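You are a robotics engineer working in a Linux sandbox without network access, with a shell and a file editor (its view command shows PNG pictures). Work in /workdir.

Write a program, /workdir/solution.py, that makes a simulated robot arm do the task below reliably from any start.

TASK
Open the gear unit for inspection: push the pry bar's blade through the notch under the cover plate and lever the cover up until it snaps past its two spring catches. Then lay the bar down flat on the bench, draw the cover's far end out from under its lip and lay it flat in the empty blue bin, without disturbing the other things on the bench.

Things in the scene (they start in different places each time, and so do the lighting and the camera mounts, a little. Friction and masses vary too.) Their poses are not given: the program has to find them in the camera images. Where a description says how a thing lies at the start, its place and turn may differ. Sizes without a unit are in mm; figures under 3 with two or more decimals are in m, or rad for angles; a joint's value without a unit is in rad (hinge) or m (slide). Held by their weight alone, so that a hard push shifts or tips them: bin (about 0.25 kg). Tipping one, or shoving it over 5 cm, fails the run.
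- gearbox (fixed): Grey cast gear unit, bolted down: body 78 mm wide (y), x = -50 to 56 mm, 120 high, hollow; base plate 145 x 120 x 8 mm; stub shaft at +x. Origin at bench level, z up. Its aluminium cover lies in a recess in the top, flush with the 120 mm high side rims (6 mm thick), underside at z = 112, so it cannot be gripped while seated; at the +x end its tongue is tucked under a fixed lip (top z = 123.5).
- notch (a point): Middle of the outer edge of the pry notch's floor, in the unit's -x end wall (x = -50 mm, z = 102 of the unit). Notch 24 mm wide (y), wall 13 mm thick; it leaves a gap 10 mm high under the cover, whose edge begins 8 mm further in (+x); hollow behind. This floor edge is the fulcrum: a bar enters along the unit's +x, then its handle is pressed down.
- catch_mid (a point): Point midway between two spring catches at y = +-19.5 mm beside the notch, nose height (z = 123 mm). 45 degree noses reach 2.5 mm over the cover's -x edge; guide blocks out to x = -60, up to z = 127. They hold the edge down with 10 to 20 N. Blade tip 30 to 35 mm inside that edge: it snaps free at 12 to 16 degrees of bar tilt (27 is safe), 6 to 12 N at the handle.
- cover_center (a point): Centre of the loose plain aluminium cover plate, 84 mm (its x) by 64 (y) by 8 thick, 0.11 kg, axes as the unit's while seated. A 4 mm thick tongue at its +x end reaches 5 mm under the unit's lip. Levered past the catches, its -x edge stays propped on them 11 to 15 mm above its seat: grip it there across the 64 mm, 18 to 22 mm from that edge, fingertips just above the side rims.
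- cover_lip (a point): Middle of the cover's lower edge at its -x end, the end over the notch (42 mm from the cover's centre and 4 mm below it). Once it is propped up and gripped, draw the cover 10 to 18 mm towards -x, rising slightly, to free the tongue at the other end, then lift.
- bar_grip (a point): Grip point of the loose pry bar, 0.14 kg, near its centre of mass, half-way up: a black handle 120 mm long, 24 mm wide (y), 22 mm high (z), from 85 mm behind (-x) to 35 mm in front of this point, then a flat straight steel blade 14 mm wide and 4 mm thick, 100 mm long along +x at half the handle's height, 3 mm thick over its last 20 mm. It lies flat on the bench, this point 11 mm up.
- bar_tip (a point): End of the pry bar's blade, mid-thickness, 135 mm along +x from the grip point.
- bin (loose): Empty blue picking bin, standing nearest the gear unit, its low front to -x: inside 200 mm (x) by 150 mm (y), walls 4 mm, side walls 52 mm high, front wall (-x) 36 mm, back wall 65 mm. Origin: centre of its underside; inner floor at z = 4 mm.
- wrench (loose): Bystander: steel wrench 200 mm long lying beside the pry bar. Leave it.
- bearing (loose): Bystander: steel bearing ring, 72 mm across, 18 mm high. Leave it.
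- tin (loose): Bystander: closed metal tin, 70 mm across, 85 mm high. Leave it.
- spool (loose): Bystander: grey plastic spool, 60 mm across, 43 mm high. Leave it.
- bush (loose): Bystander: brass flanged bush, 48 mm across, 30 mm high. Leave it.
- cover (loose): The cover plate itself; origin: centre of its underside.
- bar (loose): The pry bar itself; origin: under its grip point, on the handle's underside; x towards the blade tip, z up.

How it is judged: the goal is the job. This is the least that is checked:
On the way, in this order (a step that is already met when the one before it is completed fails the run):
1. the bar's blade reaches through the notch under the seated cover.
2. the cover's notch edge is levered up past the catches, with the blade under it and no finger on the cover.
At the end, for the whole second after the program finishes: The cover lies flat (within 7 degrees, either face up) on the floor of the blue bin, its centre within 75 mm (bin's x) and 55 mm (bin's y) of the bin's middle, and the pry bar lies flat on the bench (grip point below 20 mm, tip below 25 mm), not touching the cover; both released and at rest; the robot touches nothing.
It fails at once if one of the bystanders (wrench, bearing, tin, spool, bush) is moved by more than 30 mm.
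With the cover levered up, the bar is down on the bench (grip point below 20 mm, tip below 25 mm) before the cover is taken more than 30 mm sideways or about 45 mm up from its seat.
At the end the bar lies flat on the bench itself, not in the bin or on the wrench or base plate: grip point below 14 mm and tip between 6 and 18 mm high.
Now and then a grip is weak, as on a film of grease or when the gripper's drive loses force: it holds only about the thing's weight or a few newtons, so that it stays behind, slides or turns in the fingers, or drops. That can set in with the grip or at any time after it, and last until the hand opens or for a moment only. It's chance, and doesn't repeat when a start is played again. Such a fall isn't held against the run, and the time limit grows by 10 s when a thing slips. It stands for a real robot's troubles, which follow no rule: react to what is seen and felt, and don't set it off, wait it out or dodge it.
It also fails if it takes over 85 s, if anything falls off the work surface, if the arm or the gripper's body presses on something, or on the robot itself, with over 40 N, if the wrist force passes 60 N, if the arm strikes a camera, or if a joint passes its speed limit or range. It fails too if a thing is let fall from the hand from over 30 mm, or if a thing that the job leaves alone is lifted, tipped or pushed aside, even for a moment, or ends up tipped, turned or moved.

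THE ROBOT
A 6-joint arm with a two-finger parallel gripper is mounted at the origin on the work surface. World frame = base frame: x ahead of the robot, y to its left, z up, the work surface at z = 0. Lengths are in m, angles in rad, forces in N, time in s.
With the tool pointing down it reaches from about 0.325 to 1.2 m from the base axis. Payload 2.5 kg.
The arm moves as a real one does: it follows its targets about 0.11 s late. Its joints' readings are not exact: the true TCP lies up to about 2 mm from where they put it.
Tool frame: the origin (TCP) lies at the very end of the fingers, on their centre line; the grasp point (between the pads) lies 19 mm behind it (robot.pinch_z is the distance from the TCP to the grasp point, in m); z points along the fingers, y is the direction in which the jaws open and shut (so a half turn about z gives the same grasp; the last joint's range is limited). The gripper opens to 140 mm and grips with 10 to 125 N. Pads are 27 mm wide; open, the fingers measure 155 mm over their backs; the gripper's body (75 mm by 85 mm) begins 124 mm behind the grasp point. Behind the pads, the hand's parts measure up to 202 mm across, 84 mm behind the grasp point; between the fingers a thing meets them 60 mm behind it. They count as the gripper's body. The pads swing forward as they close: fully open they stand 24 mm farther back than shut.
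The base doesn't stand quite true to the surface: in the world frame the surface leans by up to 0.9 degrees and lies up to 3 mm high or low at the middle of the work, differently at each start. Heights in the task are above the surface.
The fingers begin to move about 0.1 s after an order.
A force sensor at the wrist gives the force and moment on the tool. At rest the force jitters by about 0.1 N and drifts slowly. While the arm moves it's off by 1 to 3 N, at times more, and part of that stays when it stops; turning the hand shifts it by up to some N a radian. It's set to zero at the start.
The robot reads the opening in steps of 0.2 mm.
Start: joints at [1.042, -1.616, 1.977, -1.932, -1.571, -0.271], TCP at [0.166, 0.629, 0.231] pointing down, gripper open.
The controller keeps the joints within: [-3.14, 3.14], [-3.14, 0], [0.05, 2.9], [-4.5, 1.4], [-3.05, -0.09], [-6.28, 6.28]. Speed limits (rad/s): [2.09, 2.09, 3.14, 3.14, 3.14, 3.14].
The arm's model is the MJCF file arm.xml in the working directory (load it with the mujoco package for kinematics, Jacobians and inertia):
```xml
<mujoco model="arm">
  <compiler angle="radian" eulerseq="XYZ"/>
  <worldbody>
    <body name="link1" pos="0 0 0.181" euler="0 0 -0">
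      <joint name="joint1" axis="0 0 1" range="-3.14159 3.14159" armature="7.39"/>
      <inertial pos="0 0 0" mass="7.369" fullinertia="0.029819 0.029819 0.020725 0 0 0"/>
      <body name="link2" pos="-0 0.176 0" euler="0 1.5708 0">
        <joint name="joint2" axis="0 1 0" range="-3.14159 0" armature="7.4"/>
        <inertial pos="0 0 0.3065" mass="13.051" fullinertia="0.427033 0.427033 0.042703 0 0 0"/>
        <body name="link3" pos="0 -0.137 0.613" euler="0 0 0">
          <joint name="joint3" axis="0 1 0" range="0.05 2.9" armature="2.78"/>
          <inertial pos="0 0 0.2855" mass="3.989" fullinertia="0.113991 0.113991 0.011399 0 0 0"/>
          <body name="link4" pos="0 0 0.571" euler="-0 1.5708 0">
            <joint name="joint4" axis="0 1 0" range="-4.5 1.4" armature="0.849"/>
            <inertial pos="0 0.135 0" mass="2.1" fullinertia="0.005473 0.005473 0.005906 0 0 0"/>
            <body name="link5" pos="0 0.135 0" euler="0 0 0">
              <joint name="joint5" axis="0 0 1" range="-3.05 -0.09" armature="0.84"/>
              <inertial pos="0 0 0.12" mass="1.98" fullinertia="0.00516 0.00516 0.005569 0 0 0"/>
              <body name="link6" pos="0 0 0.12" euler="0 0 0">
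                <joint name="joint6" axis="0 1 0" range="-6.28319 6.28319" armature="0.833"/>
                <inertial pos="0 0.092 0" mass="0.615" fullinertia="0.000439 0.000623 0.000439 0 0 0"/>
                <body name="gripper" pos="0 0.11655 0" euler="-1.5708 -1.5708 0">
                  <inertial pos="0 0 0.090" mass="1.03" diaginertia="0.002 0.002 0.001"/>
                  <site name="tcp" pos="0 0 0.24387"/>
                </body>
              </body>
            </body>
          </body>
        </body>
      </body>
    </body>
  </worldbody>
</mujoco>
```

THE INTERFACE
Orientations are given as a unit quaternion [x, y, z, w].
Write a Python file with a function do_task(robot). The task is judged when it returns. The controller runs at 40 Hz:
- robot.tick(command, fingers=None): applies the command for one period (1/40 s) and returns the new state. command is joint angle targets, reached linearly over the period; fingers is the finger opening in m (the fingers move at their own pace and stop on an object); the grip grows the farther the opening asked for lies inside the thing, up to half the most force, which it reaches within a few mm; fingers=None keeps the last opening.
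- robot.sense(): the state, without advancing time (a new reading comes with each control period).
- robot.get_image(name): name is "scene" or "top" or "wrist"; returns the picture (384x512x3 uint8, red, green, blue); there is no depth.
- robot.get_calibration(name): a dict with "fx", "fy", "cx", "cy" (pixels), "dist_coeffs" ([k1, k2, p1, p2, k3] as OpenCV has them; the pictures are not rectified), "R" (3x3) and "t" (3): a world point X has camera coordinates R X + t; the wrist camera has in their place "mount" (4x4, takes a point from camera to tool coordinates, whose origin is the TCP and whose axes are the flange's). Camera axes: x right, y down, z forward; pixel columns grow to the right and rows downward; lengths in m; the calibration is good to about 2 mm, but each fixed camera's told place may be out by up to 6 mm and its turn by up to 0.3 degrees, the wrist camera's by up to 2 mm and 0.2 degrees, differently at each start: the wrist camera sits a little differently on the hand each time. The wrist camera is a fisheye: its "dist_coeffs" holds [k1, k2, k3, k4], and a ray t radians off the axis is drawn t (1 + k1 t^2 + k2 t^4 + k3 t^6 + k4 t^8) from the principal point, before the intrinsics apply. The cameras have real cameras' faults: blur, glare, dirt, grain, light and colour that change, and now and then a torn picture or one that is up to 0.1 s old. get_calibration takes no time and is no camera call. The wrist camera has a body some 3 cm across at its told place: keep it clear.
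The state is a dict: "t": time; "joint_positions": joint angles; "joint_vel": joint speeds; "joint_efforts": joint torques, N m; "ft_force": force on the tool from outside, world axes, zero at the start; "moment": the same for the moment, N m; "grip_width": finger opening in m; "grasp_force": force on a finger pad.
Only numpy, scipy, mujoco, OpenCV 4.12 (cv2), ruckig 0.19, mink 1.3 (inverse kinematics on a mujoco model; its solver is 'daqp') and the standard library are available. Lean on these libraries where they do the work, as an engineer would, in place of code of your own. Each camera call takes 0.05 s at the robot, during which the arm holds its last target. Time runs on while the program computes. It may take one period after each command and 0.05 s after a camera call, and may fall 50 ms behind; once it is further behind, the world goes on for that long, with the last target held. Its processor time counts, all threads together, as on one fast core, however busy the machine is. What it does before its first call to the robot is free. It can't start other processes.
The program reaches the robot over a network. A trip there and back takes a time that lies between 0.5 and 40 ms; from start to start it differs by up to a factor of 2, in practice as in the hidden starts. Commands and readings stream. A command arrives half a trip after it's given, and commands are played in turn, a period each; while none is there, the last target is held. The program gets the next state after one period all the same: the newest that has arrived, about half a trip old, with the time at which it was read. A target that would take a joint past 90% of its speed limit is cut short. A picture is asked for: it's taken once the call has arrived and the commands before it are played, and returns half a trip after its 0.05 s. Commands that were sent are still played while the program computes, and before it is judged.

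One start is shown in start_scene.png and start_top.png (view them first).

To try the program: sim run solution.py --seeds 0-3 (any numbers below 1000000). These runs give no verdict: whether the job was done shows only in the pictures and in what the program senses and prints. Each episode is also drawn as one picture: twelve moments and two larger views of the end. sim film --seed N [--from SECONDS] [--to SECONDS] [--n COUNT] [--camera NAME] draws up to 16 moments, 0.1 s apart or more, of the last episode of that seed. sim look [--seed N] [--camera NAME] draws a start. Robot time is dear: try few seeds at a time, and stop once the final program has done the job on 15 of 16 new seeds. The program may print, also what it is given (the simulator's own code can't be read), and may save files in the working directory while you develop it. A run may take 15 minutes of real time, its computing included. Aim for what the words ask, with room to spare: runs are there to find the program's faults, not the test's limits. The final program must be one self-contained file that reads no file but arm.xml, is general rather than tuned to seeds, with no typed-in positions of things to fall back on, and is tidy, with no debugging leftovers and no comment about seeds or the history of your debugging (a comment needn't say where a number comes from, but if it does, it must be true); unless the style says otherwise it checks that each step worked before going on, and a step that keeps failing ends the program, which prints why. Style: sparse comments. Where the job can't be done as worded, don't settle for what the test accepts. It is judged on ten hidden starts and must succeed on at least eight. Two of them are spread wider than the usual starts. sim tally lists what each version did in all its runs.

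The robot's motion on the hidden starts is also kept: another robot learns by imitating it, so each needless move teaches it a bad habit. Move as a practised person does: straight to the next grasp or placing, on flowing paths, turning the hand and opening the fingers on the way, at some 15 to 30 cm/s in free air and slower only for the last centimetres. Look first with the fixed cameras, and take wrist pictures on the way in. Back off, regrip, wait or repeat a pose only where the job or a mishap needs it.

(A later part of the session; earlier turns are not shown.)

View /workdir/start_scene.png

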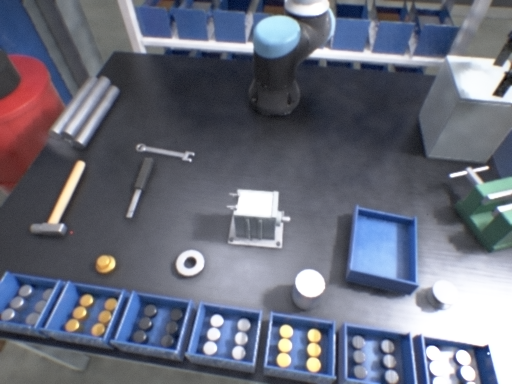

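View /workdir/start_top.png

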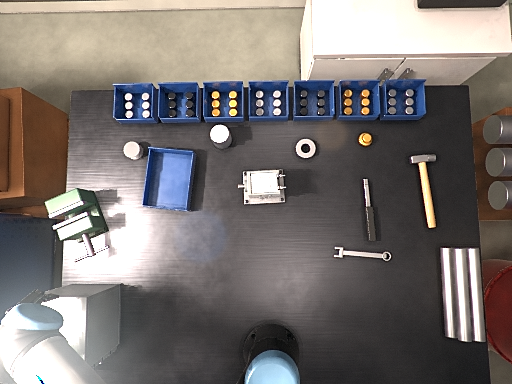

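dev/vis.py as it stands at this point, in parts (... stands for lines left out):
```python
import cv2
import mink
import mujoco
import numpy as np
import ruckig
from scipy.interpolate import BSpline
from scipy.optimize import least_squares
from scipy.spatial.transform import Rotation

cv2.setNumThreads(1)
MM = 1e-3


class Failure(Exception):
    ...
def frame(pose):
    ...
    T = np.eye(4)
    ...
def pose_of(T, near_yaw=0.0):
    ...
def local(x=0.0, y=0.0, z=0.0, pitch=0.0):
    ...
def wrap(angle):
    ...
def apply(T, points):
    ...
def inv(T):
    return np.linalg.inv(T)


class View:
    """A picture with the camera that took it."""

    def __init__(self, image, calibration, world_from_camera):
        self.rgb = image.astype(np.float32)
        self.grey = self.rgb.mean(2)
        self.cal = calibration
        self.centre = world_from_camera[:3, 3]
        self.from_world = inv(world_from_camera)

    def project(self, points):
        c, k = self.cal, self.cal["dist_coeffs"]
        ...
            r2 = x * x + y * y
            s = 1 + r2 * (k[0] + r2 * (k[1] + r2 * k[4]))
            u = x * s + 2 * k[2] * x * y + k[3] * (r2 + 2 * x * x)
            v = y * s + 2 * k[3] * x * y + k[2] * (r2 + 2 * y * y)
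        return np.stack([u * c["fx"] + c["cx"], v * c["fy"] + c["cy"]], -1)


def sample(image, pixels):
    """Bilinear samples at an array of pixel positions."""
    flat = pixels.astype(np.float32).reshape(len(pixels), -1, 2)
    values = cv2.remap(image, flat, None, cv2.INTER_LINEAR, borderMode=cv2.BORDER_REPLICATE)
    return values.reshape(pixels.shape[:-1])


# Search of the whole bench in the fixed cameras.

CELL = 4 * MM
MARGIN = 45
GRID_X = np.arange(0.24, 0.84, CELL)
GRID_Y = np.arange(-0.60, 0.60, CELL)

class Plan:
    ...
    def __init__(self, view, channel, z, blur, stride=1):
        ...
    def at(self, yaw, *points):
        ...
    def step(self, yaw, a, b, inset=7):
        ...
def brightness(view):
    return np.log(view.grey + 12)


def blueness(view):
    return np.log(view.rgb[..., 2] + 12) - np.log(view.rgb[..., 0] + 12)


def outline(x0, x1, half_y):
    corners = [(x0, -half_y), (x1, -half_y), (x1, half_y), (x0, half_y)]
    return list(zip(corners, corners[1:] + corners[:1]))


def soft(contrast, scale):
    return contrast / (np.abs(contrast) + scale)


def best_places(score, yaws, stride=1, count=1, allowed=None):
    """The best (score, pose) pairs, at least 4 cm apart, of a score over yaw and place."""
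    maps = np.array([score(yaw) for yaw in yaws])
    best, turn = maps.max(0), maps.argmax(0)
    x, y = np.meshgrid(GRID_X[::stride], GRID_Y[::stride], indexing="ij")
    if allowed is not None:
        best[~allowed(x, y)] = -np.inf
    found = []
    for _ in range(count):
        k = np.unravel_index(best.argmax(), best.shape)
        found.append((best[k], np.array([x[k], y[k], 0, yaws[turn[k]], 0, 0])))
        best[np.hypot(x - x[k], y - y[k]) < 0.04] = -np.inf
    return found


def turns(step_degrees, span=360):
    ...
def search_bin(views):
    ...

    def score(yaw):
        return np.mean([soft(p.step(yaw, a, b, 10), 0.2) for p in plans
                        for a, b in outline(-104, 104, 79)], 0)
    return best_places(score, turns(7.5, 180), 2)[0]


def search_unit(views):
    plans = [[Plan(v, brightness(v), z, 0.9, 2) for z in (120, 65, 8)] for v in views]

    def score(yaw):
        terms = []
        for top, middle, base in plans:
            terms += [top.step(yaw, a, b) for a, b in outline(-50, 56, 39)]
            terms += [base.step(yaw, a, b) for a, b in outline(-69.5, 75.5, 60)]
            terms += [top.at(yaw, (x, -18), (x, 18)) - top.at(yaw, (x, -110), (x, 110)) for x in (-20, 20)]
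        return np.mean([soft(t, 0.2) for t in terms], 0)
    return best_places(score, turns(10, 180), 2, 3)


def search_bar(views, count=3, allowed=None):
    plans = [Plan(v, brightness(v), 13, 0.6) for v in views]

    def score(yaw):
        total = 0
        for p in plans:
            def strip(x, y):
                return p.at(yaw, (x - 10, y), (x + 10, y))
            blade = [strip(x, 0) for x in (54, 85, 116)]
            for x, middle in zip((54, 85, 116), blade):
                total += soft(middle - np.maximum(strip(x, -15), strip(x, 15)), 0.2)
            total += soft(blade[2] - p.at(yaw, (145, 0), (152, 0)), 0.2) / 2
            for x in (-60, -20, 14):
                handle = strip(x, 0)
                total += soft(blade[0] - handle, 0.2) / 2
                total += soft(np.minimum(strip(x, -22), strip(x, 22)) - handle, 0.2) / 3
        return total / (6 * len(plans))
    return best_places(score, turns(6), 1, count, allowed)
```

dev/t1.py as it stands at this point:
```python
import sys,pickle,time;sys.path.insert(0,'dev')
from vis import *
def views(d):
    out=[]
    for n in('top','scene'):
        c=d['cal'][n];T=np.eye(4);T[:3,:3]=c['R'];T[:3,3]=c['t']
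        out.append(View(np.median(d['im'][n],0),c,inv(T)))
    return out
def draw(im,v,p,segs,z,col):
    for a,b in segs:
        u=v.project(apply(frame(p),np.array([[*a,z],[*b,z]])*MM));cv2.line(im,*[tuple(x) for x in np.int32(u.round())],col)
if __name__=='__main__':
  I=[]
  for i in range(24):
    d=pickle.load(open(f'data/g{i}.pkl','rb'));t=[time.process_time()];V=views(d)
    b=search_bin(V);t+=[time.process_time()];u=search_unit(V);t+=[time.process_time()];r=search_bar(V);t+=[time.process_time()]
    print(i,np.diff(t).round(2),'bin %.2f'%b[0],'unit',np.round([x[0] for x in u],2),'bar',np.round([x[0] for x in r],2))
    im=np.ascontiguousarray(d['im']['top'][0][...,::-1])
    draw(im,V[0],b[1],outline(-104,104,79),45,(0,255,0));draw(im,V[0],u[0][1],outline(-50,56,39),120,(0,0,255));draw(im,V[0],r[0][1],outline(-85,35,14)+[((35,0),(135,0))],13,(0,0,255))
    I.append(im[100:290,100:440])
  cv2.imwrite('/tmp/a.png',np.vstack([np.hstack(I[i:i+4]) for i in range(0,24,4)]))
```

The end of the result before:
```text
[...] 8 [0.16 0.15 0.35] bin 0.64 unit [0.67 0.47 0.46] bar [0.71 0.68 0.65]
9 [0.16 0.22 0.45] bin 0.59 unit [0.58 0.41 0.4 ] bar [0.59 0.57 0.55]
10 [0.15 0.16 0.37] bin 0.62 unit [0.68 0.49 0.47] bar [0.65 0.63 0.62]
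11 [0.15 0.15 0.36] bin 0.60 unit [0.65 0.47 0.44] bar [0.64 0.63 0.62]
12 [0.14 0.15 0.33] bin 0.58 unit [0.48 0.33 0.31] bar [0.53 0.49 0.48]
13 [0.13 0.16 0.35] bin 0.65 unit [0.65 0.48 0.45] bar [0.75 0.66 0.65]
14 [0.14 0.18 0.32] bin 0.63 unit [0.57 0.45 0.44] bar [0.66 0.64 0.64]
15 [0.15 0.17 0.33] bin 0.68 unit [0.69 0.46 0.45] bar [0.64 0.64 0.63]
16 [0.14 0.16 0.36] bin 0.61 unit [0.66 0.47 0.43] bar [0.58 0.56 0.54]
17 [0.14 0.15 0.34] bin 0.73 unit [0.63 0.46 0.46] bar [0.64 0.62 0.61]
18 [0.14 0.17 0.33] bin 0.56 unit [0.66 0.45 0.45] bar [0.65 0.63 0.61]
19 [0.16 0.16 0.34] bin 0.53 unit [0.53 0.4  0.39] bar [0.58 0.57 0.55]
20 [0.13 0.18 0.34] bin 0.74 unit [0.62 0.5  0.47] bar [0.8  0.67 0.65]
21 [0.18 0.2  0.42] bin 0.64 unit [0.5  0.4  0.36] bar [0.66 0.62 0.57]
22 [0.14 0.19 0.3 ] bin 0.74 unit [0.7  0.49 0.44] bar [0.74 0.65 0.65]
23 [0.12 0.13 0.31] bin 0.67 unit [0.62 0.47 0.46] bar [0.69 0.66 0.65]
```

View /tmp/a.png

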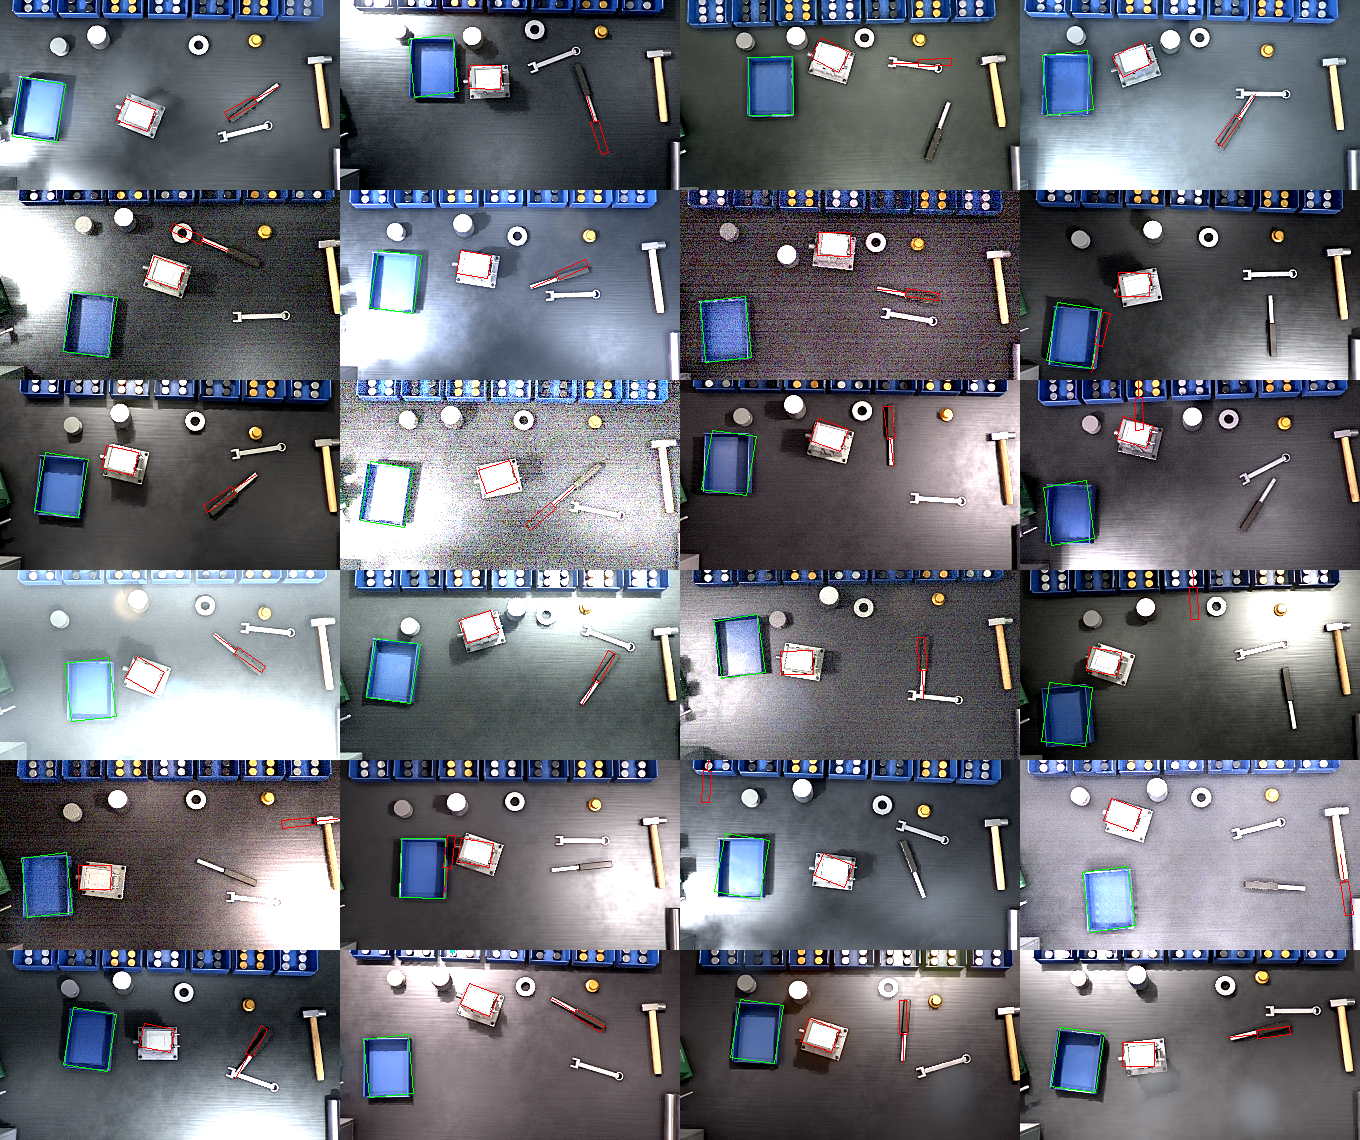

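```bash
cd /workdir; python - <<'E'
s=open('dev/vis.py').read()
s=s[:s.index('def search_unit')]
s=s.replace('''    def __init__(self, image, calibration, world_from_camera):
        self.rgb = image.astype(np.float32)
        self.grey = self.rgb.mean(2)
''','''    def __init__(self, image, calibration, world_from_camera, hand=()):
        self.rgb = image.astype(np.float32)
        self.grey = cv2.GaussianBlur(cv2.cvtColor(self.rgb, cv2.COLOR_RGB2GRAY), (0, 0), 0.6)
        self.hand = list(hand)
''')
s=s.replace('''

def sample(image''','''
    def sees(self, points, boxes):
        """Which points are in the picture and behind none of the (frame, low, high) boxes."""
        pixels = self.project(points)
        seen = np.all((pixels > 3) & (pixels < np.array(self.grey.shape[::-1]) - 4), -1)
        for T, low, high in boxes + self.hand:
            to_box = inv(T)
            eye = apply(to_box, self.centre)
            rays = apply(to_box, points) - eye + 1e-12
            a, b = (np.multiply(low, MM) - eye) / rays, (np.multiply(high, MM) - eye) / rays
            enter, leave = np.minimum(a, b).max(-1), np.maximum(a, b).min(-1)
            seen &= ~((enter < leave) & (enter < 0.995) & (leave > 0))
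        return seen


def sample(image''')
a=s.index('# Search of the whole');b=s.index('def outline');c=s.index('def best_places')
helpers=s[b:c];s=s[:b]+s[c:]
fit='''# Edge models and their fit to pictures. Model sizes are in mm.

'''+helpers+'''BRIGHT_LEFT, EITHER, DARK_LINE, BRIGHT_LINE = range(4)


class Model:
    """Level edges (from, to, height, kind, part), cut into short pieces, and solid boxes."""

    def __init__(self, edges, boxes=(), piece=16):
        pieces, kinds, parts = [], [], []
        for a, b, z, kind, part in edges:
            n = max(1, round(np.linalg.norm(np.subtract(b, a)) / piece))
            along = (np.arange(n)[:, None] + np.linspace(0.12, 0.88, 7)) / n
            pieces.append(np.r_[a, z] + along[..., None] * np.r_[np.subtract(b, a), 0])
            kinds += [kind] * n
            parts += [part] * n
        self.points = np.concatenate(pieces) * MM
        self.kinds, self.parts = np.array(kinds), np.array(parts)
        self.boxes = boxes

    def solids(self, T):
        return [(T, low, high) for low, high in self.boxes]


def both_sides(x0, x1, y, z, kind, part):
    return [((x0, -y), (x1, -y), z, kind, part), ((x1, y), (x0, y), z, kind, part)]


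BAR = Model(
    both_sides(38, 135, 7, 12.8, BRIGHT_LEFT, "blade")
    + both_sides(-85, 35, 12, 22, EITHER, "handle")
    + [((135, -7), (135, 7), 12.5, BRIGHT_LEFT, "tip"),
       ((35, 7), (35, -7), 22, BRIGHT_LEFT, "neck"),
       ((-85, 11), (-85, -11), 22, EITHER, "butt")],
    [((-85, -12, 0), (35, 12, 21)), ((35, -7, 9), (135, 7, 12))], piece=24)

UNIT = Model(
    both_sides(-50, 43, 39, 120, BRIGHT_LEFT, "rim")
    + both_sides(-69.5, 75.5, 60, 8, BRIGHT_LEFT, "base")
    + both_sides(-40, 41, 32.5, 120, DARK_LINE, "seam")
    + [((-50, 39), (-50, 29), 120, BRIGHT_LEFT, "end"),
       ((-50, -29), (-50, -39), 120, BRIGHT_LEFT, "end"),
       ((-42, 13), (-42, -13), 120, BRIGHT_LEFT, "end"),
       ((42.5, -32), (42.5, 32), 120, DARK_LINE, "lip"),
       ((56, -39), (56, 39), 123.5, BRIGHT_LEFT, "lip"),
       ((-69.5, 60), (-69.5, -60), 8, BRIGHT_LEFT, "foot"),
       ((75.5, -60), (75.5, 60), 8, BRIGHT_LEFT, "foot"),
       ((-70, 19.5), (-58, 19.5), 125, BRIGHT_LINE, "catch"),
       ((-70, -19.5), (-58, -19.5), 125, BRIGHT_LINE, "catch")]
    + both_sides(76, 90, 8, 65, BRIGHT_LEFT, "shaft"),
    [((-50, -39, 8), (56, 39, 119))])


class Profiles:
    """How strongly each visible piece of a model shows, at each offset across it in one view."""

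    STEP = 0.5

    def __init__(self, view, model, T, reach, others=()):
        points = apply(T, model.points)
        seen = view.sees(points[:, [0, -1]], model.solids(T) + list(others)).all(1)
        self.view, self.middles, self.parts = view, model.points[seen, 3], model.parts[seen]
        pixels = view.project(points[seen])
        along = pixels[:, -1] - pixels[:, 0]
        self.normals = along[:, ::-1] * [1, -1] / np.linalg.norm(along, axis=1, keepdims=True)
        self.origins = pixels[:, 3]
        self.offsets = np.arange(-reach, reach + 0.1, self.STEP)
        if not seen.any():
            self.strength = np.zeros((0, len(self.offsets)))
            return
        wide = np.arange(-reach - 2, reach + 2.1, self.STEP)
        grey = sample(view.grey, pixels[:, :, None] + wide[:, None] * self.normals[:, None, None]).mean(1)
        level = cv2.blur(grey, (9, 1))[:, 4:-4] + 12
        step = grey[:, 6:-2] - grey[:, 2:-6]
        dip = np.minimum(grey[:, 7:-1], grey[:, 1:-7]) - grey[:, 4:-4]
        ridge = grey[:, 4:-4] - np.maximum(grey[:, 8:], grey[:, :-8])
        responses = [step, np.abs(step), 3 * dip, ridge]
        self.strength = np.maximum(np.choose(model.kinds[seen, None], responses) / level, 0)

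    def offsets_at(self, T):
        moved = self.view.project(apply(T, self.middles)) - self.origins
        return np.sum(moved * self.normals, 1)

    def support(self, offsets):
        """Support from 0 to 1 for each piece, were it at these offsets (..., piece)."""
        index = np.rint((offsets - self.offsets[0]) / self.STEP).astype(int).clip(0, len(self.offsets) - 1)
        return soft(self.strength, 0.1)[np.arange(len(self.strength)), index]

    def peaks(self):
        """Offset and weight of the best nearby match of each piece."""
        near = np.exp(-0.5 * (self.offsets / self.offsets[-1] * 1.3) ** 2)
        k, rows = (self.strength * near).argmax(1), np.arange(len(self.strength))
        k = k.clip(2, len(self.offsets) - 3)
        k += np.argmax([self.strength[rows, k + i] for i in (-1, 0, 1)], 0) - 1
        a, b, c = (self.strength[rows, k + i] for i in (-1, 0, 1))
        shift = np.clip((a - c) / np.minimum(2 * (a - 2 * b + c), -1e-6), -0.5, 0.5)
        return self.offsets[k] + shift * self.STEP, soft(b, 0.1) * (b >= np.maximum(a, c))

    def jacobian(self, T):
        return np.stack([self.offsets_at(T @ nudge) / 1e-4 for nudge in NUDGES], 1)


NUDGES = [frame(1e-4 * row) for row in np.eye(6)]


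def spread(x, y, z, yaw, pitch=0.5, roll=0.5):
    """Pose uncertainty from mm and degrees."""
    return np.r_[np.multiply([x, y, z], MM), np.radians([yaw, pitch, roll])]


def part_weights(parts):
    """Weights that give the short edges of a model their say beside the long ones."""
    _, which, counts = np.unique(parts, return_inverse=True, return_counts=True)
    return counts[which] ** -0.5


def align(view, model, T, span, others=()):
    """Best match within span = (x, y, yaw) in mm, mm and degrees of frame T."""
    scale = view.cal["fx"] * MM / np.linalg.norm(view.centre - apply(T, model.points.mean((0, 1))))
    for x, y, yaw in (span, (span[0], 2 / scale, span[2] / 3)):
        profiles = Profiles(view, model, T, np.ceil(scale * (max(x, y) + 2 * yaw)) + 1, others)
        if len(profiles.parts) < 4:
            break
        grid = np.stack(np.meshgrid(*(np.linspace(-r * MM, r * MM, 2 * int(r * scale + 1) + 1) for r in (x, y)),
                                    np.radians(np.linspace(-yaw, yaw, 2 * int(2 * yaw * scale + 1) + 1))), -1).reshape(-1, 3)
        scores = profiles.support(grid @ profiles.jacobian(T)[:, [0, 1, 3]].T) @ part_weights(profiles.parts)
        dx, dy, turn = grid[scores.argmax()]
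        T = T @ frame([dx, dy, 0, turn])
    return T


def refine(view, model, T, prior, sigma, others=()):
    """Robust least squares on the edges near frame T, drawn to frame prior within sigma."""
    for reach in (3, 2, 2):
        profiles = Profiles(view, model, T, reach, others)
        if len(profiles.parts) < 4:
            break
        found, weight = profiles.peaks()
        J = profiles.jacobian(T) * sigma
        away = pose_of(inv(prior) @ T) / sigma
        trust, step = 1.0, np.zeros(6)
        for _ in range(4):
            w = weight * trust / 0.4 ** 2
            step = np.linalg.solve(J.T @ (w[:, None] * J) + np.eye(6), J.T @ (w * found) - away)
            trust = 1 / (1 + ((J @ step - found) / 0.6) ** 2)
        T = T @ frame(step * sigma)
    return T


def evidence(view, model, T, others=()):
    """Mean support for each part of the model at frame T; 0 for a part out of sight."""
    profiles = Profiles(view, model, T, 1, others)
    support = soft(profiles.strength[:, 1:-1].max(1), 0.1)
    return {part: support[profiles.parts == part].mean() if part in profiles.parts else 0.0
            for part in np.unique(model.parts)}


'''
s=s[:a]+fit+s[a:]
s+='''def search_unit(views):
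    plans = [[Plan(v, brightness(v), z, 0.9, 2) for z in (120, 8)] for v in views]

    def score(yaw):
        terms = []
        for top, base in plans:
            terms += [top.step(yaw, a, b) for a, b in outline(-53, 53, 39)]
            terms += [base.step(yaw, a, b) for a, b in outline(-72.5, 72.5, 60)]
            terms += [top.at(yaw, (x, -18), (x, 18)) - top.at(yaw, (x, -110), (x, 110)) for x in (-20, 20)]
        return np.mean([soft(t, 0.2) for t in terms], 0)

    quality, pose = best_places(score, turns(10, 180), 2)[0]
    options = []
    for turn in (0, np.pi):
        guess = frame(pose) @ frame([0, 0, 0, turn]) @ local(x=-3)
        fits = [refine(v, UNIT, align(v, UNIT, guess, (12, 12, 10)), guess, spread(20, 20, 2, 20)) for v in views]
        shown = [evidence(v, UNIT, T) for v, T in zip(views, fits)]
        options.append((sum(e["catch"] + e["shaft"] + e["end"] for e in shown), fits))
    return quality,options


def bar_score(shown):
    return shown["blade"] * 2 + shown["handle"] * 2 + shown["tip"] + shown["neck"] + shown["butt"]


def search_bar(views, allowed):
    """Likely frames of the bar with their scores, best first."""
    blades = []
    for view, count in zip(views, (6, 3)):
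        plan = Plan(view, brightness(view), 13, 0.6)

        def score(yaw):
            def strip(x, y):
                return plan.at(yaw, (x - 9, y), (x + 9, y))
            middles = [strip(x, 0) for x in (-34, 0, 34)]
            narrow = [m - np.maximum(strip(x, -14), strip(x, 14)) for x, m in zip((-34, 0, 34), middles)]
            ends = [soft(m - strip(x, 0), 0.2) for x, m in ((-68, middles[0]), (68, middles[2]))]
            return soft(np.minimum.reduce(narrow), 0.2) + (ends[0] + ends[1]) / 4
        blades += [pose for _, pose in best_places(score, turns(7.5, 180), 1, count, allowed)]

    options = []
    for pose in blades:
        for turn in (0, np.pi):
            guess = frame(pose) @ frame([0, 0, 0, turn]) @ local(x=-85)
            fits = [align(views[0], BAR, guess, (16, 14, 6))]
            fits.append(align(views[1], BAR, fits[0], (12, 10, 1.5)))
            scores = [bar_score(evidence(v, BAR, T)) for v, T in zip(views, fits)]
            options.append((sum(scores), fits[0],scores))
    return sorted(options, key=lambda option: -option[0])
'''
open('dev/vis.py','w').write(s)
t=open('dev/t1.py').read();t=t[:t.index("if __name__")]+'''
def drawm(im,v,m,T,col):
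    P=apply(T,m.points[:,[0,-1]]);s=v.sees(P,m.solids(T)).all(1)
    for a,b in v.project(P[s]):cv2.line(im,tuple(np.int32(a*16)),tuple(np.int32(b*16)),col,1,cv2.LINE_AA,4)
if __name__=='__main__':
  I=[]
  for i in range(24):
    d=pickle.load(open(f'data/g{i}.pkl','rb'));t=[time.process_time()];V=views(d)
    b=search_bin(V);t+=[time.process_time()];q,u=search_unit(V);t+=[time.process_time()]
    u.sort(key=lambda o:-o[0]);U=u[0][1][0];B=b[1]
    ok=lambda x,y:(np.hypot(x-U[0,3],y-U[1,3])>.09)&(np.hypot(x-B[0],y-B[1])>.14)&(x<.8)
    r=search_bar(V,ok);t+=[time.process_time()]
    R=r[0][1];o=[x for x in r if np.linalg.norm(x[1][:3,3]-R[:3,3])>.02]
    print(i,np.diff(t).round(2),'unit',np.round([x[0] for x in u],2),(pose_of(U)[:4]*[1e3,1e3,1e3,57.3]).round(),(pose_of(inv(U)@u[0][1][1])[:4]*[1e3,1e3,1e3,57.3]).round(),'bar',np.round([r[0][0],o[0][0],o[1][0]],2),np.round(r[0][2],1),np.round(o[0][2],1))
    im=np.ascontiguousarray(d['im']['top'][0][...,::-1])
    drawm(im,V[0],UNIT,U,(0,0,255));drawm(im,V[0],BAR,R,(0,0,255));drawm(im,V[0],BAR,o[0][1],(0,155,0))
    I.append(im[100:290,100:440])
  cv2.imwrite('/tmp/a.png',np.vstack([np.hstack(I[i:i+4]) for i in range(0,24,4)]))
'''
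open('dev/t1.py','w').write(t)
E
OMP_NUM_THREADS=1 python dev/t1.py
```

View /tmp/a.png

```text
0 [0.14 0.28 0.46] unit [4.3  1.12] [456.  89.   2.  69.] [-1.  0.  1.  1.] bar [10.99  8.82  8.41] [6. 5.] [4.6 4.2]
1 [0.15 0.24 0.35] unit [4.88 0.88] [556.  54.   2.  94.] [ 4. -4.  0.  0.] bar [11.36  8.64  8.56] [6.1 5.3] [4.9 3.7]
2 [0.23 0.36 0.56] unit [3.24 1.73] [664.  38.   1.  72.] [-2.  2.  0.  0.] bar [10.92  8.79  8.56] [5.8 5.1] [4.6 4.2]
3 [0.12 0.21 0.32] unit [3.75 1.14] [638. 165.   1. 109.] [-9. -7. -0.  1.] bar [9.2  8.98 8.47] [4.8 4.4] [4.5 4.5]
4 [0.14 0.23 0.32] unit [4.7  1.22] [553.  21.   2.  72.] [2. 4. 1. 0.] bar [11.16 10.5  10.39] [6.3 4.9] [5.9 4.6]
5 [0.15 0.22 0.31] unit [4.53 1.22] [582.  90.   1.  81.] [-1. -5.  4.  1.] bar [10.53  8.35  8.22] [5.8 4.7] [3.9 4.4]
6 [0.16 0.26 0.4 ] unit [4.12 1.92] [666.  32.   2.  85.] [-1. -3. -2. -0.] bar [10.47  8.78  8.67] [5.7 4.8] [4.5 4.3]
7 [0.13 0.27 0.38] unit [3.48 1.37] [519. 167.   2. 102.] [ -3. -15.   3.   0.] bar [10.47  8.73  8.22] [5.9 4.6] [4.4 4.3]
8 [0.14 0.3  0.36] unit [4.57 1.32] [571. 161.   2.  78.] [3. 1. 1. 0.] bar [11.23  9.59  9.55] [6.3 4.9] [5.2 4.3]
9 [0.19 0.28 0.57] unit [4.54 0.96] [536.  37.   0. 102.] [0. 4. 4. 0.] bar [10.47  8.61  8.55] [5.3 5.1] [4.  4.7]
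10 [0.24 0.38 0.53] unit [3.8  1.34] [631.  69.   1.  76.] [-3. -8.  2. -0.] bar [10.58  7.83  7.83] [5.7 4.8] [4.1 3.8]
11 [0.14 0.28 0.4 ] unit [4.52 1.19] [665. 191.   2.  75.] [ 3. -5. -3. -0.] bar [10.9   9.71  9.1 ] [5.8 5.1] [4.8 4.9]
12 [0.22 0.21 0.33] unit [3.05 1.45] [460.  87.  -1.  70.] [-3. -9.  0. -0.] bar [9.75 7.44 7.27] [4.4 5.4] [3.2 4.2]
13 [0.13 0.24 0.4 ] unit [4.06 1.34] [666. 107.   1. 106.] [-1. -1.  3. -0.] bar [10.6   9.19  8.94] [5.6 5. ] [4.3 4.9]
14 [0.17 0.25 0.45] unit [4.13 0.97] [537. 170.   1.  79.] [-7.  5.  2.  0.] bar [11.    8.27  8.17] [5.9 5.1] [4.3 3.9]
15 [0.21 0.26 0.44] unit [4.5  1.28] [550. 270.   1.  71.] [ 1. -3.  0. -0.] bar [11.37  9.62  9.09] [6.  5.4] [5.6 4. ]
16 [0.15 0.29 0.5 ] unit [3.97 1.91] [448. 236.   2.  84.] [ 10. -12.  -0.   0.] bar [10.08  8.13  8.12] [5.9 4.2] [4.6 3.5]
17 [0.19 0.33 0.53] unit [3.72 1.83] [548.  89.   0.  72.] [-4.  4.  3. -1.] bar [10.58  8.18  8.04] [5.7 4.9] [4.9 3.2]
18 [0.26 0.4  0.45] unit [4.95 0.82] [463.  41.   1.  85.] [ -1. -14.   3.   0.] bar [11.32  9.81  8.81] [6.1 5.2] [5.  4.8]
19 [0.17 0.29 0.54] unit [2.86 1.32] [645. 201.   1.  72.] [ 2. -1. -2. -1.] bar [10.14  8.69  8.5 ] [5.6 4.5] [3.9 4.8]
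20 [0.26 0.41 0.55] unit [3.86 1.42] [547.  20.   2.  91.] [ 3. -0. -2. -1.] bar [10.65  8.87  8.34] [5.6 5.1] [4.6 4.3]
21 [0.33 0.32 0.51] unit [3.83 1.08] [662.  87.   0.  73.] [-7.  4.  1. -0.] bar [9.92 9.74 8.82] [5.9 4.1] [5.3 4.5]
22 [0.25 0.39 0.59] unit [4.31 1.61] [561.  98.   1.  74.] [ 3.  0.  2. -1.] bar [11.32  8.95  8.52] [6.  5.3] [4.7 4.3]
23 [0.19 0.31 0.51] unit [4.44 1.26] [468. 150.   1.  97.] [ 3. -5.  2. -0.] bar [10.34  9.72  9.31] [5.8 4.5] [5.1 4.7]
```

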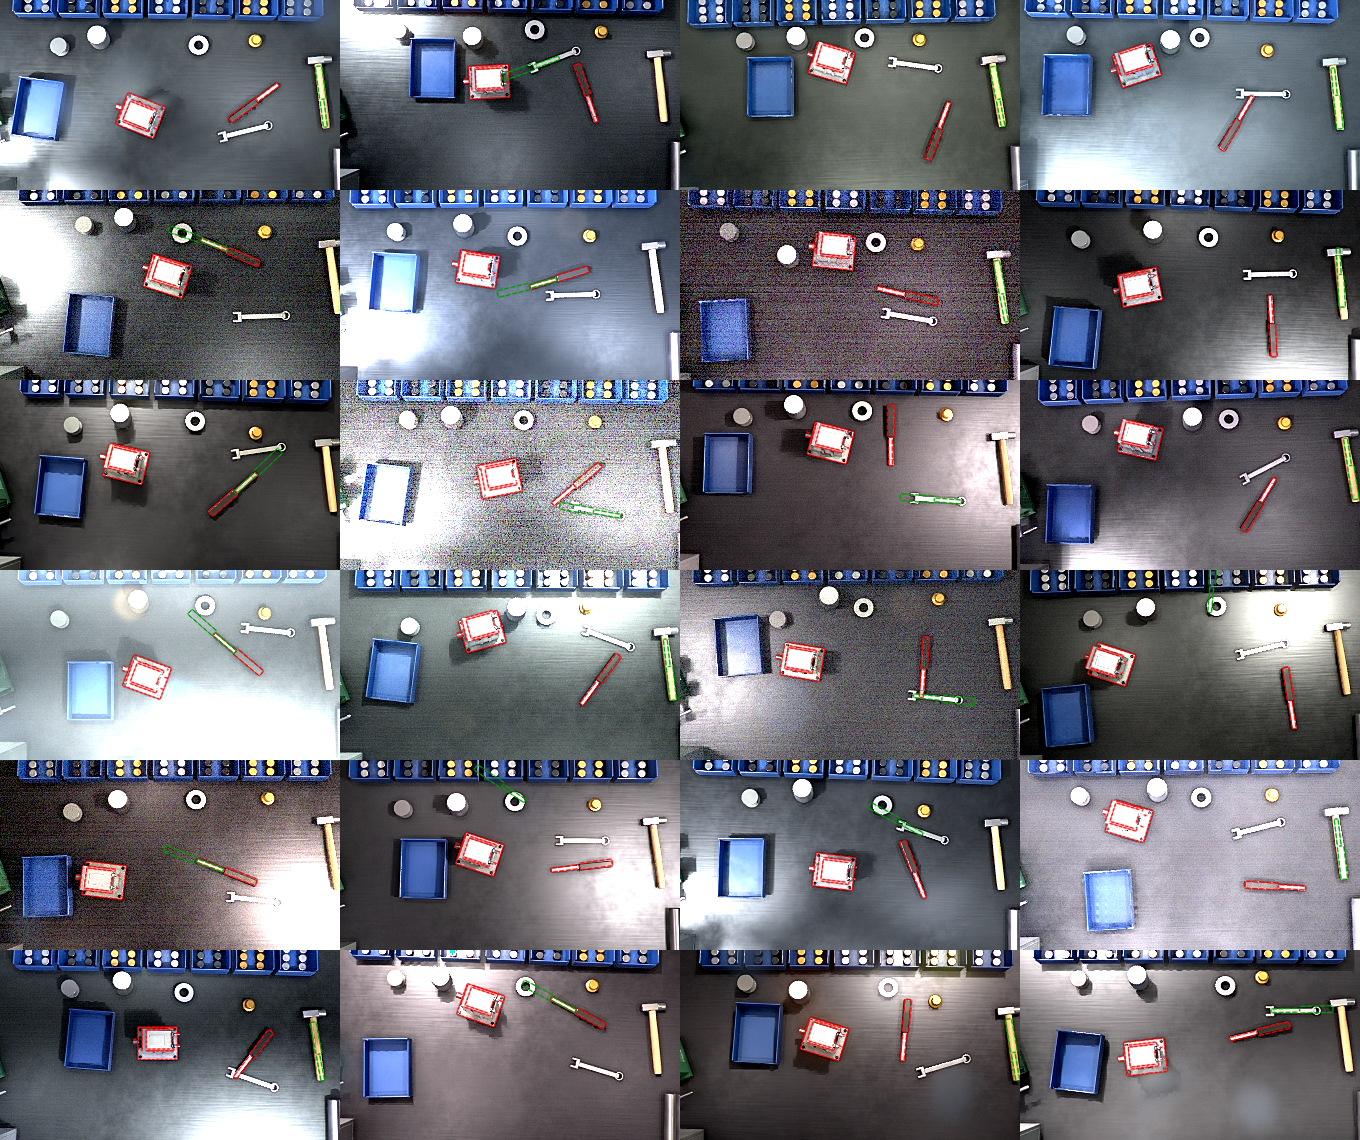

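```bash
cd /workdir; python - <<'E'
s=open('dev/vis.py').read()
a=s.index('def bar_score');b=s.index('def search_bar')
s=s[:a]+'''def bar_score(view, T):
    shown = evidence(view, BAR, T)
    lines = np.array([np.linspace((42, 0, 13), (128, 0, 13), 16), np.linspace((-78, 0, 22), (28, 0, 22), 16)])
    blade, handle = np.log(sample(view.grey, view.project(apply(T, lines * MM))) + 12)
    darker = soft(np.median(blade) - np.quantile(handle, 0.9), 0.2)
    return (2 * (shown["blade"] + shown["handle"] + darker) + shown["tip"] + shown["neck"] + shown["butt"]) / 9


'''+s[b:]
s=s.replace("bar_score(evidence(v, BAR, T))","bar_score(v, T)")
s+='''

def search_tin(views, allowed):
    plans = [Plan(v, brightness(v), 85, 0.9, 2) for v in views]
    rays = np.c_[np.cos(turns(30)), np.sin(turns(30))]

    def score(yaw):
        return np.mean([soft(p.at(yaw, 26 * ray) - p.at(yaw, 44 * ray), 0.2)
                        - soft(np.abs(p.at(yaw, 22 * ray) - p.at(yaw, (0, 0))), 0.2) for p in plans for ray in rays], 0)
    return best_places(score, [0], 2, 3, allowed)
'''
open('dev/vis.py','w').write(s)
t=open('dev/t1.py').read()
t=t.replace("    print(i,","    tin=search_tin(V,ok);print('      tin',[(round(q,2),(apply(inv(U),p[:3])[:2]*1e3).round()) for q,p in tin])\n    print(i,")
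open('dev/t1.py','w').write(t)
E
OMP_NUM_THREADS=1 python dev/t1.py | sed 's/np.float32//g;s/array//g;s/unit.*bar/bar/'
```

```text
      tin [((0.63), ([ 245., -197.])), ((0.28), ([ 351., -115.])), ((0.11), ([169., 296.]))]
0 [0.29 0.35 0.64] bar [1.56 1.28 1.28] [0.8 0.7] [0.7 0.6]
      tin [((0.61), ([  57., -152.])), ((0.35), ([ 309., -216.])), ((0.06), ([-486.,   10.]))]
1 [0.17 0.29 0.54] bar [1.6  1.3  1.29] [0.9 0.7] [0.7 0.6]
      tin [((0.66), ([144., -46.])), ((0.11), ([308.,  17.])), ((0.07), ([-526., -264.]))]
2 [0.25 0.36 0.59] bar [1.55 1.22 1.2 ] [0.8 0.7] [0.6 0.6]
      tin [((0.51), ([-138.,  -38.])), ((0.14), ([ 249., -192.])), ((0.07), ([  53., -123.]))]
3 [0.16 0.33 0.53] bar [1.34 1.22 1.13] [0.7 0.6] [0.6 0.6]
      tin [((0.58), ([ 205., -134.])), ((0.17), ([335., -93.])), ((0.09), ([-379., -329.]))]
4 [0.21 0.35 0.61] bar [1.61 1.32 1.27] [0.9 0.7] [0.7 0.6]
      tin [((0.64), ([  78., -143.])), ((0.13), ([ -55., -173.])), ((0.12), ([303., -82.]))]
5 [0.23 0.36 0.57] bar [1.51 1.27 1.26] [0.8 0.7] [0.6 0.7]
      tin [((0.65), ([157.,  39.])), ((0.07), ([362., -16.])), ((0.05), ([-632.,   70.]))]
6 [0.22 0.28 0.44] bar [1.51 1.28 1.27] [0.8 0.7] [0.7 0.5]
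      tin [((0.55), ([ -89., -186.])), ((0.15), ([ 170., -202.])), ((0.11), ([-459.,  181.]))]
7 [0.15 0.35 0.47] bar [1.47 1.27 1.26] [0.8 0.7] [0.6 0.6]
      tin [((0.63), ([  56., -157.])), ((0.15), ([398., 201.])), ((0.13), ([ -24., -165.]))]
8 [0.22 0.28 0.63] bar [1.6  1.43 1.42] [0.9 0.7] [0.8 0.7]
      tin [((0.6), ([ 124., -239.])), ((0.21), ([ 276., -255.])), ((0.14), ([238., -51.]))]
9 [0.25 0.25 0.53] bar [1.43 1.23 1.22] [0.7 0.7] [0.6 0.6]
      tin [((0.64), ([148., -88.])), ((0.17), ([394., -20.])), ((0.15), ([311., -49.]))]
10 [0.21 0.33 0.49] bar [1.53 1.23 1.21] [0.8 0.7] [0.7 0.5]
      tin [((0.63), ([-169., -109.])), ((0.2), ([168.,  -5.])), ((0.18), ([148.,  72.]))]
11 [0.17 0.34 0.49] bar [1.55 1.26 1.25] [0.8 0.7] [0.6 0.6]
      tin [((0.34), ([ 119., -251.])), ((0.08), ([357., -86.])), ((0.07), ([ 442., -132.]))]
12 [0.19 0.28 0.56] bar [1.39 1.05 1.03] [0.6 0.8] [0.4 0.6]
      tin [((0.53), ([-130.,  -36.])), ((0.13), ([ 225., -104.])), ((0.11), ([-417.,   38.]))]
13 [0.24 0.43 0.59] bar [1.51 1.28 1.26] [0.8 0.7] [0.6 0.7]
      tin [((0.54), ([ -55., -238.])), ((0.16), ([ 103., -127.])), ((0.14), ([299., 130.]))]
14 [0.16 0.36 0.45] bar [1.58 1.27 1.26] [0.8 0.7] [0.7 0.6]
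      tin [((0.64), ([ -62., -227.])), ((0.12), ([ 104., -169.])), ((0.11), ([  26., -188.]))]
15 [0.19 0.22 0.36] bar [1.59 1.36 1.33] [0.8 0.8] [0.8 0.6]
      tin [((0.5), ([ -13., -283.])), ((0.24), ([ 125., -219.])), ((0.07), ([  36., -213.]))]
16 [0.13 0.23 0.47] bar [1.41 1.25 1.25] [0.8 0.6] [0.7 0.6]
      tin [((0.62), ([ 129., -139.])), ((0.15), ([299., -67.])), ((0.11), ([ 243., -128.]))]
17 [0.22 0.35 0.58] bar [1.46 1.2  1.18] [0.8 0.7] [0.7 0.5]
      tin [((0.58), ([ 146., -277.])), ((0.18), ([470., 116.])), ((0.16), ([460., 228.]))]
18 [0.17 0.16 0.28] bar [1.6  1.3  1.29] [0.9 0.7] [0.7 0.6]
      tin [((0.59), ([ -68., -134.])), ((0.07), ([115., 217.])), ((0.06), ([-548., -260.]))]
19 [0.11 0.19 0.42] bar [1.39 1.19 1.17] [0.8 0.6] [0.6 0.6]
      tin [((0.65), ([ 126., -216.])), ((0.11), ([ 311., -189.])), ((0.07), ([ 391., -191.]))]
20 [0.22 0.31 0.46] bar [1.56 1.27 1.24] [0.8 0.7] [0.7 0.6]
      tin [((0.34), ([163., -35.])), ((0.28), ([305.,  -7.])), ((0.11), ([231., -14.]))]
21 [0.18 0.26 0.41] bar [1.44 1.22 1.17] [0.8 0.6] [0.7 0.5]
      tin [((0.67), ([ 135., -126.])), ((0.09), ([ 313., -107.])), ((0.09), ([139., 200.]))]
22 [0.19 0.31 0.45] bar [1.57 1.25 1.25] [0.8 0.8] [0.7 0.6]
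      tin [((0.54), ([  -5., -278.])), ((0.18), ([ -92., -260.])), ((0.16), ([-497., -213.]))]
23 [0.18 0.27 0.55] bar [1.51 1.17 1.17] [0.8 0.7] [0.6 0.6]
```

```bash
cd /workdir; python - <<'E'
s=open('dev/vis.py').read()
s=s.replace("from scipy.interpolate import BSpline\nfrom scipy.optimize import least_squares\n","")
s=s.replace("    return quality,options\n","""    if quality < 0.3:
        raise Failure("the gear unit is not in sight")
    return max(options, key=lambda option: option[0])[1][0]
""")
s=s.replace("options.append((sum(scores), fits[0],scores))","options.append((np.mean(scores), fits[0]))")
s=s.replace("return best_places(score, [0], 2, 3, allowed)","return best_places(score, [0], 2, 1, allowed)[0]")
s+='''

# The arm. The hand frame is the tool frame turned over: x to the camera's side, z up.

PERIOD = 1 / 40
FLIP = np.diag([1.0, -1, -1, 1])
FREE, NEAR, FEEL = 0.28, 0.10, 0.018
TURN_RATE = 1.7


def set_back(opening):
    """How far the fingertips stand behind the TCP at this opening, in mm."""
    return 100 * (1 - np.cos(np.arcsin(opening / 0.2 - 0.049)))


class Leg:
    """A straight stretch of a move; the opening is asked for as it begins."""

    def __init__(self, goal, speed=FREE, opening=None, turn_rate=TURN_RATE, blend=1.0):
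        self.goal, self.speed, self.opening, self.turn_rate, self.blend = goal, speed, opening, turn_rate, blend

    def progress(self, change):
        """Jerk-limited progress from 0 to 1 for each period, and the periods it takes to get up to speed."""
        rate = 1 / max(np.linalg.norm(change[:3]) / self.speed, np.linalg.norm(change[3:]) / self.turn_rate, 0.02)
        ramp = np.clip(0.1 + 1.4 * self.speed, 0.1, 0.5)
        limits, path = ruckig.InputParameter(1), ruckig.Trajectory(1)
        limits.target_position, limits.max_velocity = [1.0], [rate]
        limits.max_acceleration, limits.max_jerk = [1.5 * rate / ramp], [4.5 * rate / ramp ** 2]
        ruckig.Ruckig(1).calculate(limits, path)
        times = np.arange(PERIOD, path.duration + PERIOD, PERIOD)
        return np.array([path.at_time(t)[0][0] for t in times]), min(ramp, path.duration / 2) / PERIOD


class Arm:
    def __init__(self, robot):
        self.robot = robot
        self.kinematics = mink.Configuration(mujoco.MjModel.from_xml_path("arm.xml"))
        self.task = mink.FrameTask("tcp", "site", 1.0, 1.0)
        self.state = robot.sense()
        self.joints = np.array(self.state["joint_positions"])
        self.target = self.hand()
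        self.opening = None
        self.forces = [self.state["ft_force"]]

    def hand(self):
        self.kinematics.update(np.array(self.state["joint_positions"]))
        return self.kinematics.get_transform_frame_to_world("tcp", "site").as_matrix() @ FLIP

    def force(self, ago=0, count=2):
        end = max(len(self.forces) - ago, 1)
        return np.mean(self.forces[max(end - count, 0):end], 0)

    def width(self):
        return self.state["grip_width"]

    def step(self, target=None):
        if target is not None:
            self.kinematics.update(self.joints)
            self.task.set_target(mink.SE3.from_matrix(target @ FLIP))
            for _ in range(2):
                self.kinematics.integrate_inplace(mink.solve_ik(self.kinematics, [self.task], 1.0, "daqp", 1e-9), 1.0)
            self.joints, self.target = self.kinematics.q.copy(), target
        self.state = self.robot.tick(self.joints, self.opening)
        self.forces.append(self.state["ft_force"])

    def wait(self, seconds):
        for _ in range(round(seconds / PERIOD)):
            self.step()

    def move(self, *legs, carried=np.eye(4), until=None):
        """Take the frame `carried` (in the hand frame) through overlapping legs; True if `until` ended it."""
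        start = last = pose_of(self.target @ carried)
        parts, end, ramp = [], 0, 0
        for leg in legs:
            goal = pose_of(leg.goal, last[3])
            progress, own_ramp = leg.progress(goal - last)
            begin = end - int(leg.blend * min(ramp, own_ramp))
            parts.append((begin, progress, goal - last, leg.opening))
            last, end, ramp = goal, begin + len(progress), own_ramp
        for i in range(end):
            pose = start.copy()
            for begin, progress, change, opening in parts:
                if i >= begin:
                    pose += change * progress[min(i - begin, len(progress) - 1)]
                if i == begin and opening is not None:
                    self.opening = opening
            self.step(frame(pose) @ inv(carried))
            if until and until():
                return True
        return False

    def grip(self, size):
        self.opening = size - 0.012
        for i in range(40):
            before = self.width()
            self.step()
            if i > 5 and abs(self.width() - before) < 0.1 * MM:
                break
        self.wait(0.05)

    def release(self, opening):
        self.opening = opening
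        self.wait(0.25)

    def fixed_views(self):
        views = []
        for name in ("top", "scene"):
            calibration = self.robot.get_calibration(name)
            from_world = np.vstack([np.c_[calibration["R"], calibration["t"]], [0, 0, 0, 1]])
            a, b, c = (self.robot.get_image(name) for _ in range(3))
            views.append(View(np.clip(a, np.minimum(b, c), np.maximum(b, c)), calibration, inv(from_world)))
        return views

    def wrist_view(self):
        for _ in range(12):
            if np.linalg.norm(self.hand()[:3, 3] - self.target[:3, 3]) < 0.4 * MM:
                break
            self.step()
        image = self.robot.get_image("wrist")
        self.state = self.robot.sense()
        hand, half = self.hand(), self.width() / 2 / MM
        boxes = [(hand, (-16, half - 1, 0), (16, half + 12, 70)), (hand, (-16, -half - 12, 0), (16, 1 - half, 70)),
                 (hand, (-60, -150, 55), (19, 150, 140))]
        calibration = self.robot.get_calibration("wrist")
        return View(image, calibration, hand @ FLIP @ calibration["mount"], boxes)


def level(T):
    return frame(pose_of(T)[:4])


def raised(T, z):
    T = T.copy()
    T[2, 3] = z
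    return T


def do_task(robot):
    arm = Arm(robot)
    V = arm.fixed_views()
    B = search_bin(V)[1]
    U = search_unit(V)
    ok=lambda x,y:(np.hypot(x-U[0,3],y-U[1,3])>.09)&(np.hypot(x-B[0],y-B[1])>.14)&(x<.8)
    bar = search_bar(V, ok)[0][1]
    U=level(U)
    P=lambda n,T:print(n,round(arm.state['t'],2),(pose_of(T)*[1e3,1e3,1e3,57.3,57.3,57.3]).round(1))
    up=raised(arm.target,.28);hov=level(bar)@local(z=140)
    mid=pose_of(up);h=pose_of(hov,mid[3]);mid=mid+(h-mid)*.3;mid[2]=.28
    arm.move(Leg(up),Leg(frame(mid)),Leg(hov,opening=.048))
    v=arm.wrist_view();P('bar0',bar)
    T=align(v,BAR,bar,(16,14,4));bar=refine(v,BAR,T,level(T),spread(10,10,5,5,.5,.1));P('bar',bar);print(evidence(v,BAR,bar))
    g=level(bar)@local(z=3)
    arm.move(Leg(g@local(z=35)),Leg(g,NEAR));arm.grip(.024)
    held=inv(arm.hand())@bar;P('held',held)
    held=frame(pose_of(held)*[1,0,1,0,1,0])
    look=U@local(-183,0,185,-12)
    arm.move(Leg(g@local(z=90)),Leg(look))
    v=arm.wrist_view();H=arm.hand()
    T=align(v,BAR,H@held,(5,4,1));T=refine(v,BAR,T,H@held,spread(3,2,1,1,.5,.1));held=inv(H)@T;P('held',held);print(evidence(v,BAR,T))
    o=BAR.solids(T);P('U0',U)
    T=align(v,UNIT,U,(14,14,3),o);U=refine(v,UNIT,T,level(raised(T,0)),spread(10,10,3,5),o);P('U',U);print(evidence(v,UNIT,U,o))
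    tip=held@local(135,0,11)
    arm.move(Leg(U@local(-56,0,122)),Leg(U@local(-48,0,109),.05),carried=tip)
    f0=arm.force(0,4)
    hit=arm.move(Leg(U@local(-37,0,98),FEEL),carried=tip,until=lambda:np.linalg.norm(arm.force()-f0)>3)
    t=inv(U)@arm.hand()@tip;P(f'touch {hit}',t)
    U=U@local(z=t[2,3]/MM-103.5)
    arm.move(Leg(U@local(t[0,3]/MM+2,0,106.5),.05),Leg(U@local(-9.5,0,106.5),.06),Leg(U@local(-9.5,0,104.3),.03),carried=tip)
    F=U@local(-50,0,102);piv=inv(arm.target)@F
    print('lever',arm.state['t'])
    arm.move(Leg(F@local(pitch=-24),turn_rate=.35),carried=piv)
    arm.wrist_view()
    arm.move(Leg(F@local(z=2,pitch=-4),turn_rate=.7),carried=piv)
    print('out',arm.state['t'])
    g=level(U)@local(-240,0,0)
    arm.move(Leg(U@local(-85,0,107),.15),Leg(g@local(135,0,26)),carried=tip)
    f0=arm.force(0,2)
    hit=arm.move(Leg(g@local(z=-8),.03),carried=held,until=lambda:arm.force()[2]-f0[2]>4)
    P('down',arm.hand()@held)
    arm.move(Leg(arm.hand(),.05));arm.release(.046)
    g=U@local(-22,0,0)
    arm.move(Leg(raised(arm.target,.15)),Leg(g@local(z=175),opening=.074))
    arm.wrist_view()
    arm.move(Leg(g@local(z=124),NEAR));arm.wait(.15)
    f0=arm.force(0,2)
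    hit=arm.move(Leg(g@local(z=108),.01),until=lambda:arm.force()[2]-f0[2]>3)
    t=inv(U)@arm.hand();P(f'rim {hit}',t);print(set_back(arm.width()))
    g=U@local(-22,0,t[2,3]/MM+3)
    arm.move(Leg(g,.05));arm.grip(.064);arm.wrist_view()
    print('draw',arm.state['t'])
    arm.move(Leg(g@local(-14,0,4),.04),Leg(g@local(-14,0,50)))
    arm.wrist_view()
    b=frame([*B[:3],pose_of(U)[3]])@local(-22,0,0)
    arm.move(Leg(b@local(z=150,pitch=-9)),Leg(b@local(z=16,pitch=-9)))
    f0=arm.force(0,2)
    hit=arm.move(Leg(b@local(z=-12,pitch=-9),.03),until=lambda:arm.force()[2]-f0[2]>4)
    P('bin',arm.hand());arm.move(Leg(arm.hand(),.05));arm.release(.085)
    arm.move(Leg(arm.target@local(z=100)));arm.wrist_view()
'''
open('solution.py','w').write(s)
E
cat > dev/rec.py <<'E'
import pickle,numpy as np,traceback,hashlib
ns={};exec(compile(open('solution.py').read(),'solution.py','exec'),ns)
class Proxy:
    def __init__(s,r):s.r=r;s.log=[];s.ims=[];s.pinch_z=r.pinch_z
    def tick(s,q,f=None):
        st=s.r.tick(q,f);s.log.append((np.array(q),f,st));return st
    def sense(s):return s.r.sense()
    def get_calibration(s,n):return s.r.get_calibration(n)
    def get_image(s,n):
        im=s.r.get_image(n);s.ims.append((n,im,s.r.sense()));return im
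def do_task(robot):
    p=Proxy(robot);cal={n:robot.get_calibration(n) for n in('top','scene','wrist')}
    key=hashlib.md5(cal['top']['t'].tobytes()).hexdigest()[:4];print('key',key)
    try:ns['do_task'](p)
    except Exception:print(traceback.format_exc())
    finally:pickle.dump(dict(log=p.log,ims=p.ims,cal=cal),open(f'data/r_{key}.pkl','wb'))
E
sim run dev/rec.py --seeds 0
```

```text
seed 0: stopped at 17.22 s: the force at the wrist passed 60 N (17.22 s, 0.23 s of it while the program computed)
  peaks (forces smoothed over 0.04 s; joint_speed as a share of its limit): {'wrist_N': 62.36, 'joint_speed': 0.56}
  printed:
    key 899e
    bar0 5.41 [ 495.  -294.4    0.   -54.     0.     0. ]
    bar 5.41 [ 4.921e+02 -2.947e+02  1.000e+00 -5.380e+01 -1.000e-01 -0.000e+00]
    {np.str_('blade'): np.float32(0.716207), np.str_('butt'): 0.0, np.str_('handle'): np.float32(0.63425773), np.str_('neck'): np.float32(0.7646712), np.str_('tip'): np.float32(0.74101514)}
    held 7.01 [-0.5 -0.1 -3.4 -0.  -0.  -0. ]
    held 9.45 [ 1.3 -0.8 -3.1 -0.1 -0.1  0. ]
    {np.str_('blade'): np.float32(0.51469094), np.str_('butt'): 0.0, np.str_('handle'): 0.0, np.str_('neck'): np.float32(0.71893543), np.str_('tip'): np.float32(0.0)}
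    U0 9.45 [456.4  88.8   2.1  69.2   0.    0. ]
    U 9.45 [ 4.559e+02  8.620e+01  1.800e+00  6.920e+01 -2.000e-01  4.000e-01]
    {np.str_('base'): np.float32(0.78689164), np.str_('catch'): np.float32(0.45615736), np.str_('end'): np.float32(0.7646198), np.str_('foot'): np.float32(0.76976484), np.str_('lip'): 0.0, np.str_('rim'): np.float32(0.41104525), np.str_('seam'): np.float32(0.26191977), np.str_('shaft'): 0.0}
    touch True 11.15 [-4.460e+01 -1.000e-01  1.056e+02 -0.000e+00 -0.000e+00 -0.000e+00]
    lever 12.175
    out 15.0167
    down 17.12 [ 370.5 -138.     2.8   69.2   -0.     0. ]
seed 0 drawn, picture: /workdir/pics/film_26_0.png
1 run
```

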